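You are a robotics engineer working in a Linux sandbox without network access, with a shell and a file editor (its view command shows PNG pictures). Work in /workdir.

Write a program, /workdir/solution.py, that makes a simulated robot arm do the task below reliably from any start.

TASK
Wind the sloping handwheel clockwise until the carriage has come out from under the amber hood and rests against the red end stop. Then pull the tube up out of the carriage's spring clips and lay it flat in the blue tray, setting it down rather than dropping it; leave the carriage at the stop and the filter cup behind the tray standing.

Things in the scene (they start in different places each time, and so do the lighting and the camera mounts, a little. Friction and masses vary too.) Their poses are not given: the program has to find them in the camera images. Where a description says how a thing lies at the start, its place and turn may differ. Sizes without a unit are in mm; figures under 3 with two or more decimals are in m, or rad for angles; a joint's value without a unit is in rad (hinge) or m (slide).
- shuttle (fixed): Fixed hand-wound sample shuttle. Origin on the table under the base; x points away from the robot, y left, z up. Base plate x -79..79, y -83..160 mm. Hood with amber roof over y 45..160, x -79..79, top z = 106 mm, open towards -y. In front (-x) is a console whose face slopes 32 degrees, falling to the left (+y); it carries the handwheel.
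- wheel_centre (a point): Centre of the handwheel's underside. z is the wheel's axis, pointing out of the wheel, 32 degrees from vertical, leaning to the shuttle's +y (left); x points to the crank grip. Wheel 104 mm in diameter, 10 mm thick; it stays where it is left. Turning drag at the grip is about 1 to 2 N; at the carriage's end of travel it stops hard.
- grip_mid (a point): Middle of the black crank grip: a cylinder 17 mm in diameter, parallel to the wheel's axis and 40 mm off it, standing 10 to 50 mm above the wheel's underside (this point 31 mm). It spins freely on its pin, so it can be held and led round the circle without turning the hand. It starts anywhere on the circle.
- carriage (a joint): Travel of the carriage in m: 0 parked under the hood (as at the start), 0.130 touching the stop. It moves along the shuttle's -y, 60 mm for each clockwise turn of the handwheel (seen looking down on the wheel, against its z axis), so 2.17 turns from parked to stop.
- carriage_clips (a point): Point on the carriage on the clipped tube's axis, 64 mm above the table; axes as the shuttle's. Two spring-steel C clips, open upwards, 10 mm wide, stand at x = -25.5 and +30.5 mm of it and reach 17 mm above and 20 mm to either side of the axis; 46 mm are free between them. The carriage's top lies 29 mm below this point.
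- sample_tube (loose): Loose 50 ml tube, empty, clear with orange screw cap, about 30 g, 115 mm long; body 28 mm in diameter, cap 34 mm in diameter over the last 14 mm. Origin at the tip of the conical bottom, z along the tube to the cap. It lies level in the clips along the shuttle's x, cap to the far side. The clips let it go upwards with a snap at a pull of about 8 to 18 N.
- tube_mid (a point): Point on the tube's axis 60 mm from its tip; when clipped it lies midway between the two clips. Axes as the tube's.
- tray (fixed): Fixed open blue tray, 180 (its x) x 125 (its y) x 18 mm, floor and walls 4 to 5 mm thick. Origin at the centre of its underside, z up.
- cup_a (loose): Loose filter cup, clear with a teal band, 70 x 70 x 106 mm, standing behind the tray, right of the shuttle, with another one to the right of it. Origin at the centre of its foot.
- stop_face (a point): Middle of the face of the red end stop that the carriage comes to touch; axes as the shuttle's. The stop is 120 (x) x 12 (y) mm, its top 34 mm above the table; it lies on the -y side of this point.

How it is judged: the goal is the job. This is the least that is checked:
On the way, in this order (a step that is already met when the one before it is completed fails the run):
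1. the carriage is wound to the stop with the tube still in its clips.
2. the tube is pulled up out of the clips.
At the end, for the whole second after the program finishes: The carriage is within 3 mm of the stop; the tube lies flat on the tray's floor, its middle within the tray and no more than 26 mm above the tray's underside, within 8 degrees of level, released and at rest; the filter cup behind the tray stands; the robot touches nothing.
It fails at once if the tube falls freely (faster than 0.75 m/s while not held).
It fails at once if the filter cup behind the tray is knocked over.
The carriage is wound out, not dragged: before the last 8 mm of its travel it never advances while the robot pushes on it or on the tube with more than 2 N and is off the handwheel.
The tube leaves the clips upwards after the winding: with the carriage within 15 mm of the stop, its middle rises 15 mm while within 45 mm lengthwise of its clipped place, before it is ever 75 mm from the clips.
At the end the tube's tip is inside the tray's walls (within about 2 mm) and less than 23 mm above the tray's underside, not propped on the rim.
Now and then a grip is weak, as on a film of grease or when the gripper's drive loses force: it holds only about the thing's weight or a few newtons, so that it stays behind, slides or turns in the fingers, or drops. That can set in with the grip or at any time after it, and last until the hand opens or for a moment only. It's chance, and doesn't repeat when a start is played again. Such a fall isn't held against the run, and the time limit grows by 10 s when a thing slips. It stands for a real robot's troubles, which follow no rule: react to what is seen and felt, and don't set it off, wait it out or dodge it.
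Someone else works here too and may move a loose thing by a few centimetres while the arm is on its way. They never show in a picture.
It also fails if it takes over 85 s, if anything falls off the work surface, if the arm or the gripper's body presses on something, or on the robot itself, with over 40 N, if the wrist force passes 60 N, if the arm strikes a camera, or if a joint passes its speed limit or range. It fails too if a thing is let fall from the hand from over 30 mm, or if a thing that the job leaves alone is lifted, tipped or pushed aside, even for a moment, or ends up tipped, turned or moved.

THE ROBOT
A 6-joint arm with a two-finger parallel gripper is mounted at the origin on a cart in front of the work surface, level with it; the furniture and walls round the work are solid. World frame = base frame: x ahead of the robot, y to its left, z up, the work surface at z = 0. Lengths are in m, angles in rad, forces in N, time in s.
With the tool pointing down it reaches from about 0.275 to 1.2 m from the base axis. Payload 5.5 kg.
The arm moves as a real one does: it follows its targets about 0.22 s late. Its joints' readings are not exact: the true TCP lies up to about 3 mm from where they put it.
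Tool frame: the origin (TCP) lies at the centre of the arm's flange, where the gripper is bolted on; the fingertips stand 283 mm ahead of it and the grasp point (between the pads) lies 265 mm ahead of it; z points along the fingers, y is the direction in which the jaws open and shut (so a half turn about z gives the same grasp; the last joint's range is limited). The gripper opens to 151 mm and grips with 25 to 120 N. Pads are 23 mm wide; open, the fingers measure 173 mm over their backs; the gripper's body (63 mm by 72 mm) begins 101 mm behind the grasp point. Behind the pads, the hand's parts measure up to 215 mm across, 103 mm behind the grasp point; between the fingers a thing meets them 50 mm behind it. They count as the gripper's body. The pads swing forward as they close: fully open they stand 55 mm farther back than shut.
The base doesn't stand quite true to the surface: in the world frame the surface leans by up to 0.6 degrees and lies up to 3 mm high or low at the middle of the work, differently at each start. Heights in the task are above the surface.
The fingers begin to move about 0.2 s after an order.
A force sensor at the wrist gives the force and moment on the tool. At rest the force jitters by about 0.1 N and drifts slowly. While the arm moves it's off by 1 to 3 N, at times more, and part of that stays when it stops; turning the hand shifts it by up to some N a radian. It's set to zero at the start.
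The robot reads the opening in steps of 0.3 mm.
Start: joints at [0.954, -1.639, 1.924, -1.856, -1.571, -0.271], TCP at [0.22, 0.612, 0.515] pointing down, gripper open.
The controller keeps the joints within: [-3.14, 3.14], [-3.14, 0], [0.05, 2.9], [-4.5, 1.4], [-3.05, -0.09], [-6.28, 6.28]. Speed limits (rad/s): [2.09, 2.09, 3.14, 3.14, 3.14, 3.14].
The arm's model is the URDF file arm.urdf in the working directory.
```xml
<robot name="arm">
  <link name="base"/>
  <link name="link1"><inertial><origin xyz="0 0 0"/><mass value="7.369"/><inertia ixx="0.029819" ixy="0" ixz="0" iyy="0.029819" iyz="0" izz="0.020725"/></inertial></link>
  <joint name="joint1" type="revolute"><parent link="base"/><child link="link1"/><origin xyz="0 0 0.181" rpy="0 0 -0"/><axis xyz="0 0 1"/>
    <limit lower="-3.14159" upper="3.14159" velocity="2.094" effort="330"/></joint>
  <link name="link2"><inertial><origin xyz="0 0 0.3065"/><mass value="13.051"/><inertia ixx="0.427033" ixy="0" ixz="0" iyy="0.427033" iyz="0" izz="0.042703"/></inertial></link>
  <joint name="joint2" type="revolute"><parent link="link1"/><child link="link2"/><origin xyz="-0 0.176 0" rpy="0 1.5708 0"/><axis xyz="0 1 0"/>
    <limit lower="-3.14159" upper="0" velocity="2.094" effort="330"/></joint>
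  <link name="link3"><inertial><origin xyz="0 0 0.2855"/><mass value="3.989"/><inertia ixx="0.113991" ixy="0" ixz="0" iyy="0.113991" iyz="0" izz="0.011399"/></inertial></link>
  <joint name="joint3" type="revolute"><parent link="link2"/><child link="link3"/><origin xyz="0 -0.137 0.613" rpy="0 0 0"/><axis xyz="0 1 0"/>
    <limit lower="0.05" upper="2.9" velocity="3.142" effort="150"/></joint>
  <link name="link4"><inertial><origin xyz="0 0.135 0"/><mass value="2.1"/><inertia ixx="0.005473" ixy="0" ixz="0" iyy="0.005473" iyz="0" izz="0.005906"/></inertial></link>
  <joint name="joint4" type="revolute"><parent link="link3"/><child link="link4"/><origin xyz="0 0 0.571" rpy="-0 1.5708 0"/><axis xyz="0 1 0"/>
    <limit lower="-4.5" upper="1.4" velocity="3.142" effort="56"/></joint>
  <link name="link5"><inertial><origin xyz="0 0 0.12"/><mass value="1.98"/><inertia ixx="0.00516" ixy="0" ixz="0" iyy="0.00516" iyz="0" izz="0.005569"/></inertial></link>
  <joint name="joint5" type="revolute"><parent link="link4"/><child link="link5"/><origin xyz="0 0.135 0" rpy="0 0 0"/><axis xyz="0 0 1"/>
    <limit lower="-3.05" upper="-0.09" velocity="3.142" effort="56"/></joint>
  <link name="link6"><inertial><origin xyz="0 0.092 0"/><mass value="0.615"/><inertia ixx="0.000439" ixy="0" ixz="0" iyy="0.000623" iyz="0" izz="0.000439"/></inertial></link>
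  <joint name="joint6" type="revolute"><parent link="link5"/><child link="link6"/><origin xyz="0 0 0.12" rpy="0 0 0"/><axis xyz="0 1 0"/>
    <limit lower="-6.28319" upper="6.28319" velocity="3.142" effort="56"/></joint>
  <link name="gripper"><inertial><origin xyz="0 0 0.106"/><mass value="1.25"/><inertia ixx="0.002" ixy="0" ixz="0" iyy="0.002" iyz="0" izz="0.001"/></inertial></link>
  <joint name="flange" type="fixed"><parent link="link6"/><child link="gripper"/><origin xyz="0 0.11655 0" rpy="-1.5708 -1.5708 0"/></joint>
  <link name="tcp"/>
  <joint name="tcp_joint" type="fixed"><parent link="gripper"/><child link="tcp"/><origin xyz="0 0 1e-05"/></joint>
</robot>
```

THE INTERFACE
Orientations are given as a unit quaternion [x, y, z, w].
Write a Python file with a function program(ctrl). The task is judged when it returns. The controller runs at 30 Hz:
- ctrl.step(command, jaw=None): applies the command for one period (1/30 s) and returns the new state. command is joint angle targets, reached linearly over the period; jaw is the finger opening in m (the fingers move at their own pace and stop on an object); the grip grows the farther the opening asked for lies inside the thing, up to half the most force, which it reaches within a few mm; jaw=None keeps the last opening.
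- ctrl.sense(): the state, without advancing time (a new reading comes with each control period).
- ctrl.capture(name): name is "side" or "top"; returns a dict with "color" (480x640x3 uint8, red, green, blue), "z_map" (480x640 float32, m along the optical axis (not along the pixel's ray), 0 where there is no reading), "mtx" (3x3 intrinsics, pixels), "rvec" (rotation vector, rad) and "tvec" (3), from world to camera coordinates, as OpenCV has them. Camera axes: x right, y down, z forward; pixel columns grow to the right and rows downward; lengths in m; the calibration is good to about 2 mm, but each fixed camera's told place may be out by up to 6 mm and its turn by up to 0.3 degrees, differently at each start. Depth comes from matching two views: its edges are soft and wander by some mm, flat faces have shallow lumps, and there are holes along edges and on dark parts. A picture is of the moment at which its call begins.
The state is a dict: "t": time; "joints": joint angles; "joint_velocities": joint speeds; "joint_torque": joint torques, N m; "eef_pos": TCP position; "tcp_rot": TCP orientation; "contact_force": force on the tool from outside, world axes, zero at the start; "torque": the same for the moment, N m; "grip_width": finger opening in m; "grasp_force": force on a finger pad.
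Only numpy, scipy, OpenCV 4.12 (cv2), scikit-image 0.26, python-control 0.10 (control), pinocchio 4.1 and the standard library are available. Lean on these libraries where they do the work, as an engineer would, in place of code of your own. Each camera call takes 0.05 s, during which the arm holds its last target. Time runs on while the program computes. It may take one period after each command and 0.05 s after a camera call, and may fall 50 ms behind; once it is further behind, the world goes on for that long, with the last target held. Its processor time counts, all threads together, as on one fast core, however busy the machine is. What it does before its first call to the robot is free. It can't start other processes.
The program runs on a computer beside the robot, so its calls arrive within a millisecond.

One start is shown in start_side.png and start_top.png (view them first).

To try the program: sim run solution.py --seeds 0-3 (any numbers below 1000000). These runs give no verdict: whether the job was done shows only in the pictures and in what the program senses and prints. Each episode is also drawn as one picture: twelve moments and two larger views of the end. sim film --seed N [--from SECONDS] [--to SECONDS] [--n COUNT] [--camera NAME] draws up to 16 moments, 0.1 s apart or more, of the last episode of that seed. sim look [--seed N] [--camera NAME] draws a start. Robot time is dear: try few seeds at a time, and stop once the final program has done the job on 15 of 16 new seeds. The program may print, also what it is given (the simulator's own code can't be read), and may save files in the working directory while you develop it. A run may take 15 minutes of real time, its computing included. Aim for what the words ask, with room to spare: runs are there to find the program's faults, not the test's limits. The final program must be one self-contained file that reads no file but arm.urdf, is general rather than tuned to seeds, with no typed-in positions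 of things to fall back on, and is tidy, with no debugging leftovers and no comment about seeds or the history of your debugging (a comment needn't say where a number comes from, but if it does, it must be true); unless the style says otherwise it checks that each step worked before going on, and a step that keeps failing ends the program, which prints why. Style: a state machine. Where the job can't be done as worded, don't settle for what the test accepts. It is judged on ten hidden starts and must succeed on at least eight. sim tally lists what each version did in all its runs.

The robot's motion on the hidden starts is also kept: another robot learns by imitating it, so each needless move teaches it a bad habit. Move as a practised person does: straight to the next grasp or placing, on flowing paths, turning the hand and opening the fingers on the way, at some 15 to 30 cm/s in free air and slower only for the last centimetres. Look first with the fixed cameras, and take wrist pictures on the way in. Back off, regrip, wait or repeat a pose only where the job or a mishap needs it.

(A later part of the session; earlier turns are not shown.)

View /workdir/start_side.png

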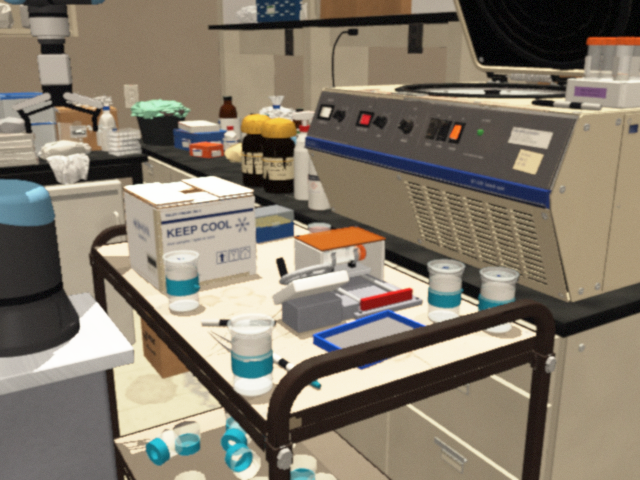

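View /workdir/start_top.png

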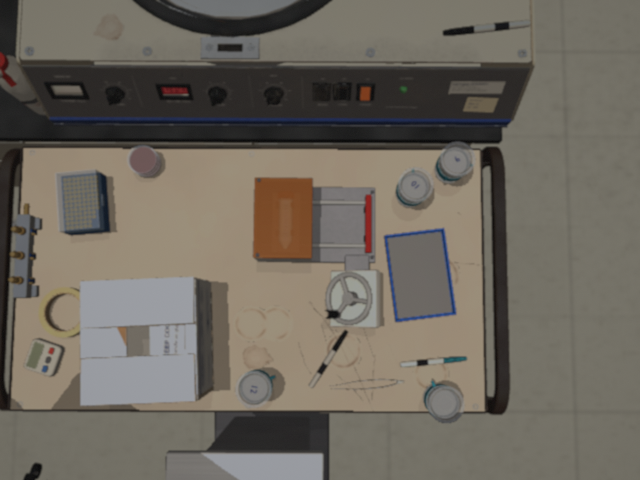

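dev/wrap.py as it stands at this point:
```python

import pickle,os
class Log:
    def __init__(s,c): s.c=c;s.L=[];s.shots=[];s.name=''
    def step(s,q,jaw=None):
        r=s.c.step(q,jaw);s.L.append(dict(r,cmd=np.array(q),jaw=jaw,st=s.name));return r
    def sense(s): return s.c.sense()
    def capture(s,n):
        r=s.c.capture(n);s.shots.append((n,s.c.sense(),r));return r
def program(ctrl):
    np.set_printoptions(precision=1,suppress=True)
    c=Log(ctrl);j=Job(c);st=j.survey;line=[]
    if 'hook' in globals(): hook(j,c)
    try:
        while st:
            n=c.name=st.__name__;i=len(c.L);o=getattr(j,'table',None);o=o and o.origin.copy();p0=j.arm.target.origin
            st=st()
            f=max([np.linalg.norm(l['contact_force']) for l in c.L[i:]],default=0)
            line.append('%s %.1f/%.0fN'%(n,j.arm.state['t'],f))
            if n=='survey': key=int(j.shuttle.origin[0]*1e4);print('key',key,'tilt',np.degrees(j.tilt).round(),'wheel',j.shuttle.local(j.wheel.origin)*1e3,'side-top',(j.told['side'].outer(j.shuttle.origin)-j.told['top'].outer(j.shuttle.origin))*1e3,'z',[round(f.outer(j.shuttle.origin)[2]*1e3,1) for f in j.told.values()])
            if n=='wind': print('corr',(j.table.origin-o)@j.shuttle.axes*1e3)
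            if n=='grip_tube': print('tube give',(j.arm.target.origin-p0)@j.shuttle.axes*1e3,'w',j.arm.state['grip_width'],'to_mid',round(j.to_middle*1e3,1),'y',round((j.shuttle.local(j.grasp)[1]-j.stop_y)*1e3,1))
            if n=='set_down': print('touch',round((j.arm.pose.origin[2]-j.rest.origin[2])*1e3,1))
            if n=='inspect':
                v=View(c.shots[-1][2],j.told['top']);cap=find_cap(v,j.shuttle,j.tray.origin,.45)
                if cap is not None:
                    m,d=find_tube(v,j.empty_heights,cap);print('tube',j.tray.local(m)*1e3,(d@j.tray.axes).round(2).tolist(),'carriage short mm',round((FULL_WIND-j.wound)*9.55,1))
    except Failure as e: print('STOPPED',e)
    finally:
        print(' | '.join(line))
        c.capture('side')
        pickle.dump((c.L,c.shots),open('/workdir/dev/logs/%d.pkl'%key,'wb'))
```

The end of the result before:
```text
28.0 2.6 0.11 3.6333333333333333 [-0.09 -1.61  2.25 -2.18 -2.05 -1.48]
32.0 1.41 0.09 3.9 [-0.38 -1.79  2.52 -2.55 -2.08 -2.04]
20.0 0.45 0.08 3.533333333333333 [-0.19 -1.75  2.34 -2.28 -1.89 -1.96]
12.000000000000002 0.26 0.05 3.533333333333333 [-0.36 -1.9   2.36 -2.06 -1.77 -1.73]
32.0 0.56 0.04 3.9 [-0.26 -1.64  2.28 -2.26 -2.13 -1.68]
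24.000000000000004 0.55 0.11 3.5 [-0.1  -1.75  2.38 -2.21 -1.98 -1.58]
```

```bash
cd /workdir; cat solution.py dev/wrap.py > dev/t.py; sim run dev/t.py --seeds 0-1
```

```text
seed 0: ran (22.75 s, 0.45 s of it while the program computed)
  peaks (forces smoothed over 0.04 s; joint_speed as a share of its limit): {'wrist_N': 26.65, 'joint_speed': 0.52}
  printed:
    key 6271 tilt 12.0 wheel [-156.4  -27.3   83.9] side-top [-5.1  2.6 -2. ] z [np.float64(-0.1), np.float64(-2.2)]
    corr [  0.2 -10.1  -0. ]
    tube give [0.  6.5 2. ] w 0.024458999999999998 to_mid 1.2 y 31.1
    touch -0.1
    21.3 s: done, the tube lies in the tray, the carriage is at the stop
    tube [-2.  -6.2 21.9] [1.0, -0.06, -0.05] carriage short mm 0.1
    survey 0.0/0N | reach_crank 4.0/2N | grip_crank 5.3/13N | wind 12.2/11N | check_carriage 12.2/0N | reach_tube 14.5/4N | grip_tube 16.3/13N | carry_tube 17.8/16N | set_down 19.2/28N | let_go 19.6/31N | withdraw 20.9/4N | inspect 21.3/3N
seed 1: stopped at 22.42 s: the arm or the gripper's body pressed on something with over 40 N (gripper body/arm wrist3 on centrifuge_c12) (22.42 s, 0.87 s of it while the program computed)
  peaks (forces smoothed over 0.04 s; joint_speed as a share of its limit): {'wrist_N': 42.11, 'joint_speed': 0.72}
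  printed:
    key 6384 tilt 20.0 wheel [-153.2  -27.7   83.4] side-top [  5.1 -14.3   0.8] z [np.float64(-5.6), np.float64(-4.8)]
    corr [ 0.4 -9.8 -0.1]
    tube give [0.  6.2 1.2] w 0.024458999999999998 to_mid 1.9 y 31.4
    touch 1.5
    20.9 s: the tube is not in the tray
    tube [ 42.4  -8.3 376. ] [0.09, -0.0, -1.0] carriage short mm 0.0
    survey 0.0/0N | reach_crank 4.2/3N | grip_crank 5.4/9N | wind 11.9/15N | check_carriage 11.9/0N | reach_tube 14.3/3N | grip_tube 16.0/15N | carry_tube 17.5/20N | set_down 18.8/29N | let_go 19.3/32N | withdraw 20.6/3N | inspect 20.9/2N
seed 0 drawn, picture: /workdir/pics/film_9_0.png
seed 1 drawn, picture: /workdir/pics/film_9_1.png
2 run
```

```bash
cd /workdir; cat > dev/pl.py <<'E'
exec(open('solution.py').read())
import sys,pickle
import matplotlib; matplotlib.use('Agg'); import matplotlib.pyplot as plt
L,S=pickle.load(open('dev/logs/%s.pkl'%sys.argv[1],'rb'))
t=np.array([l['t'] for l in L]);R=Rotation.from_quat([l['tcp_rot'] for l in L]).as_matrix();P=np.array([l['eef_pos'] for l in L])+.265*R[:,:,2]
F=np.einsum('nij,ni->nj',R,[l['contact_force'] for l in L]);T=np.einsum('nij,ni->nj',R,[l['torque'] for l in L])
fig,a=plt.subplots(5,1,figsize=(20,14),sharex=True)
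a[0].plot(t,F);a[1].plot(t,T[:,2]);a[2].plot(t,P[:,2]);a[3].plot(t[1:],np.linalg.norm(np.diff(P,axis=0),axis=1)/np.diff(t))
a[4].plot(t,[l['grip_width']*1e3 for l in L],t,[l['grasp_force'] for l in L]);a[4].set_ylim(0,70)
for x in a:
    x.grid()
    for i in range(1,len(L)):
        if L[i]['st']!=L[i-1]['st']: x.axvline(t[i],c='k',lw=.5)
if len(sys.argv)>2:a[0].set_xlim(*map(float,sys.argv[2:4]))
plt.tight_layout();plt.savefig('dev/o.png',dpi=85)
im=[s[2]['color'] for s in S[2:]][-6:]
while len(im)<6: im.append(im[0]*0)
cv2.imwrite('dev/T.png',np.vstack([np.hstack(im[:3]),np.hstack(im[3:])])[...,::-1])
E
python3 dev/pl.py 6384
```

View /workdir/dev/o.png

View /workdir/dev/T.png

View /workdir/pics/film_9_0.png

```text
Traceback (most recent call last):
  File "/workdir/dev/pl.py", line 4, in <module>
    L,S=pickle.load(open('dev/logs/%s.pkl'%sys.argv[1],'rb'))
                    ~~~~^^^^^^^^^^^^^^^^^^^^^^^^^^^^^^^^^^^^
FileNotFoundError: [Errno 2] No such file or directory: 'dev/logs/6384.pkl'
```

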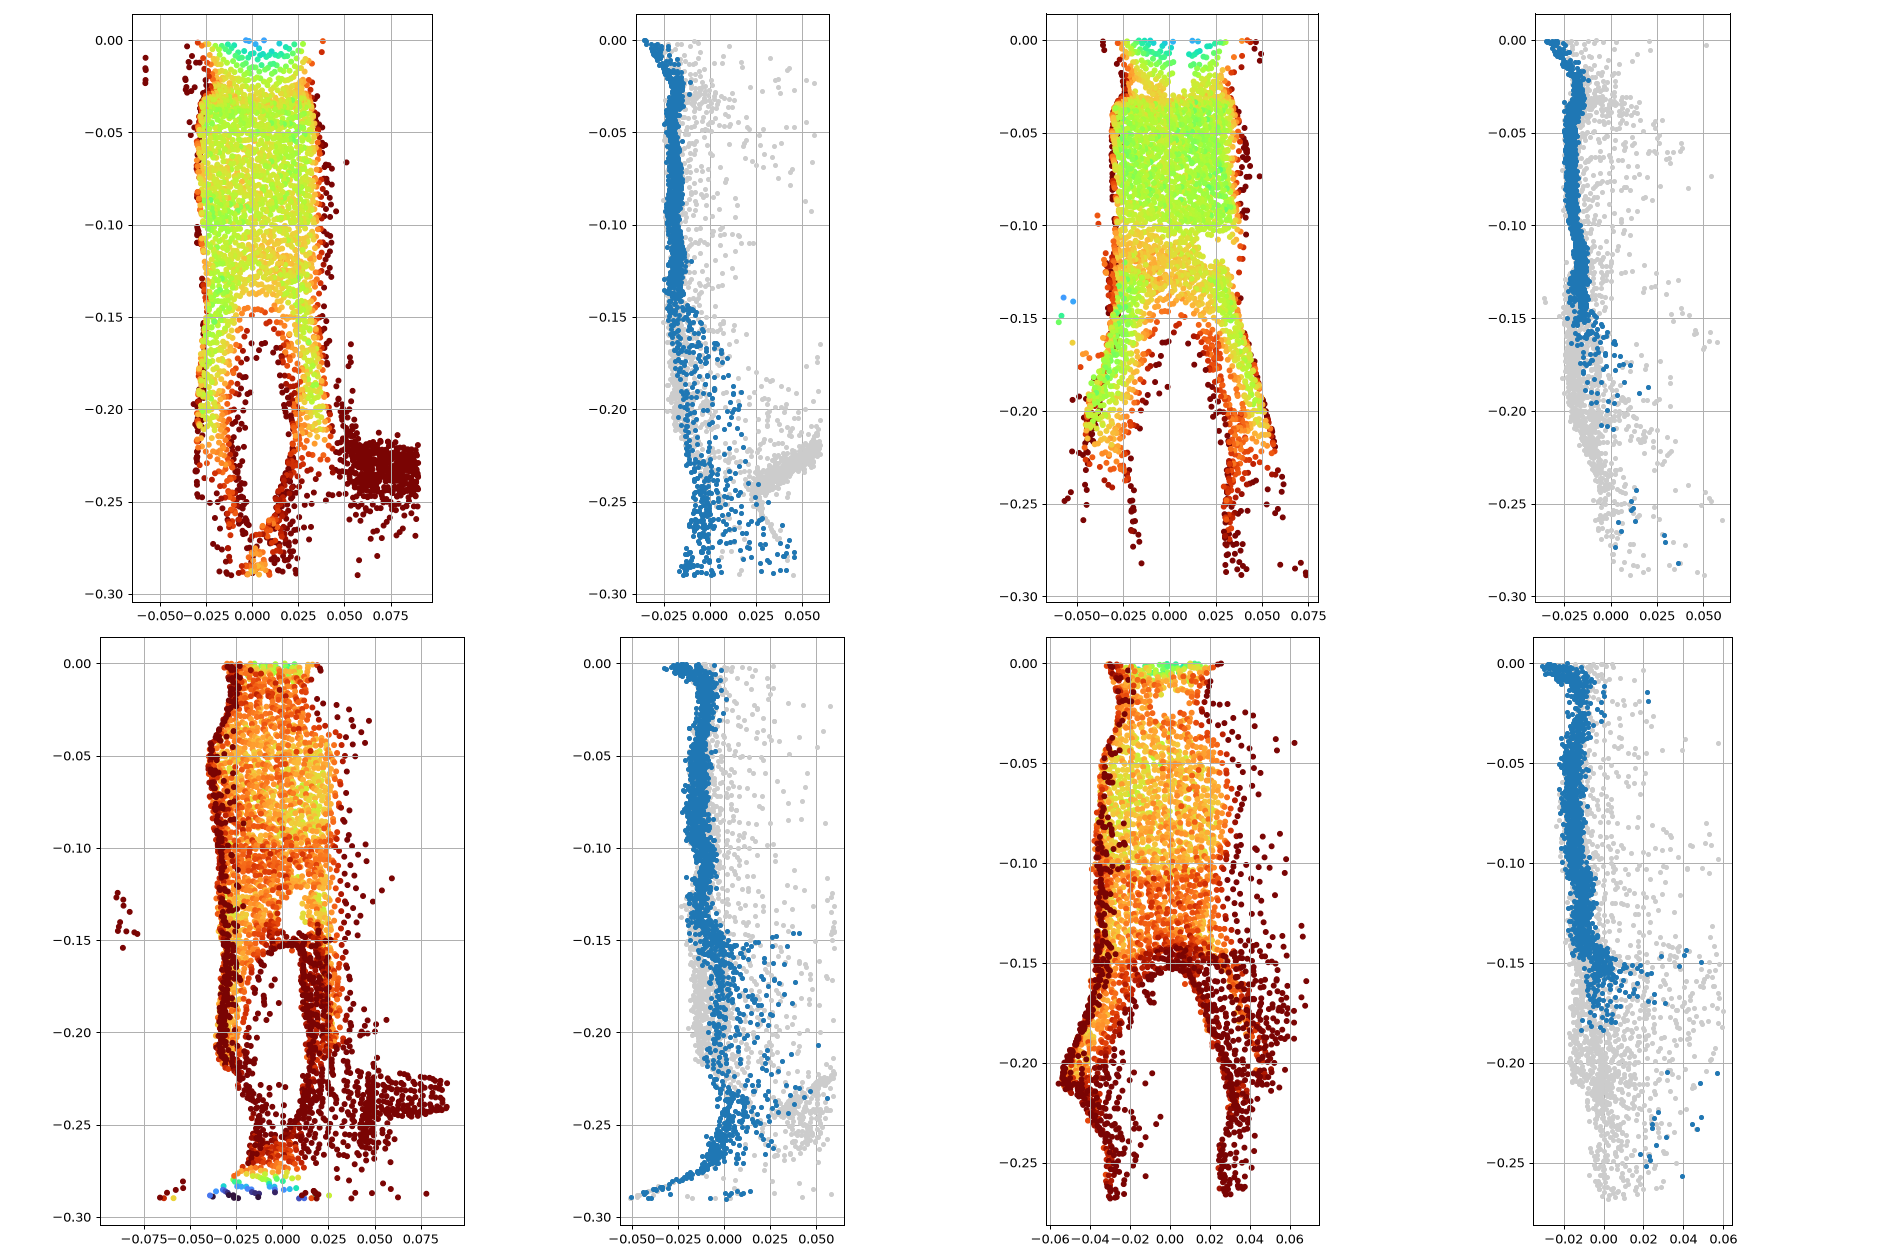

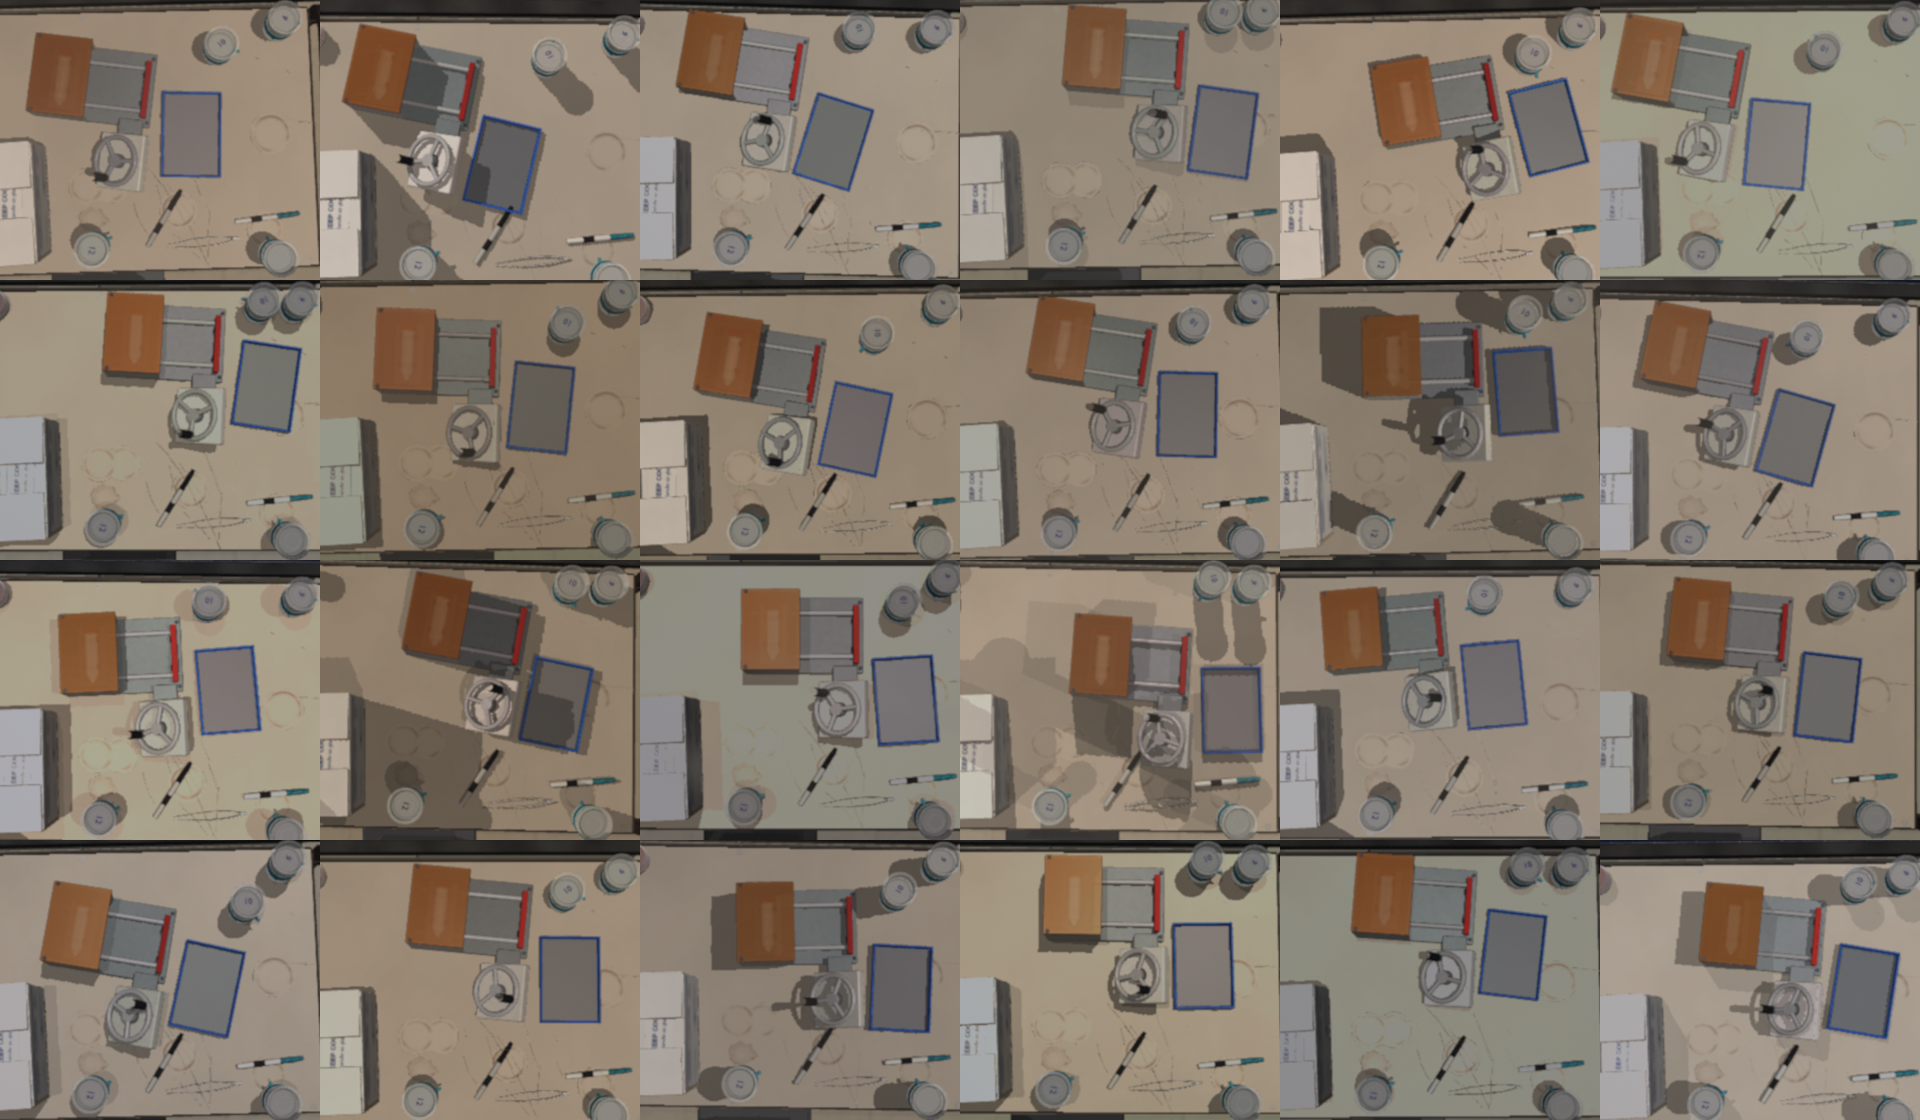

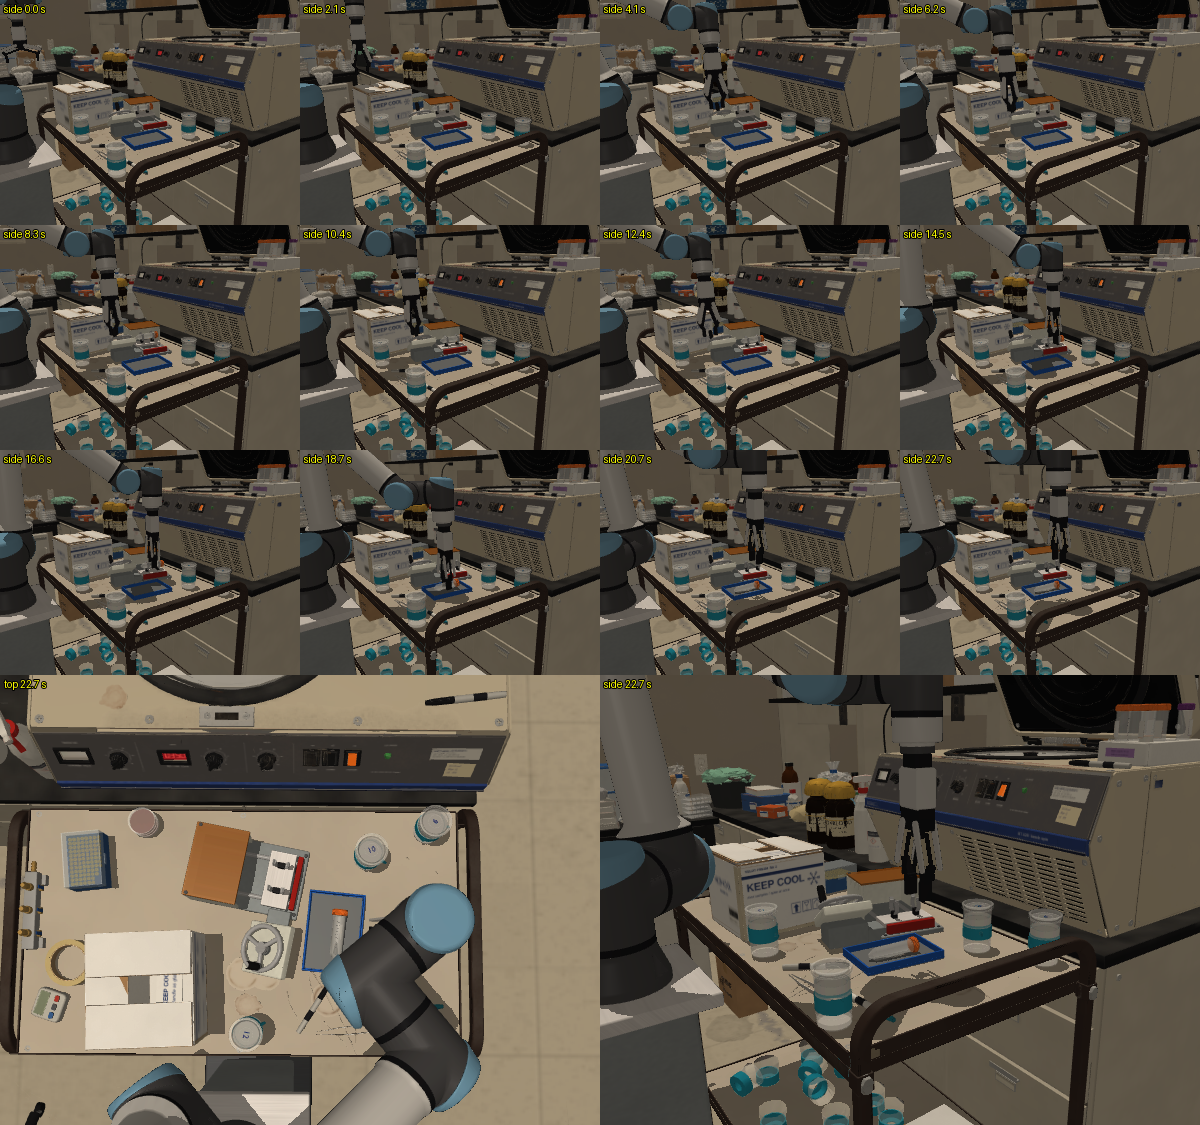

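```bash
cd /workdir; sed -i "s/^        c.capture('side')$//" dev/wrap.py; python3 dev/pl.py 6271; cat > dev/mz.py <<'E'
exec(open('solution.py').read())
import sys,pickle
np.set_printoptions(precision=4,suppress=True)
for k in sys.argv[1:]:
  L,S=pickle.load(open('dev/logs/%s.pkl'%k,'rb'));L=[l for l in L if l['st']=='wind'][20:-25]
  R=Rotation.from_quat(L[0]['tcp_rot']).as_matrix();F=np.array([l['contact_force'] for l in L])@R;T=np.array([l['torque'] for l in L])@R
  print(F.std(0));print(np.linalg.lstsq(np.c_[F,np.ones(len(F))],T,rcond=None)[0].T)
  print(np.linalg.lstsq(np.c_[T[:,:2],np.ones(len(F))],np.c_[T[:,2],F],rcond=None)[0].T)
E
python3 dev/mz.py 6271
```

View /workdir/dev/o.png

```text
[1.7369 1.9504 2.2847]
[[ 0.0425 -0.3786 -0.021  -0.2265]
 [ 0.355   0.021   0.0182  0.5691]
 [ 0.0046 -0.0136 -0.0026 -0.0219]]
[[ 0.0408  0.0066 -0.0176]
 [ 0.2601  2.6451 -1.4883]
 [-2.4102  0.2281 -0.7078]
 [-2.0235  0.8852 -0.3961]]
```

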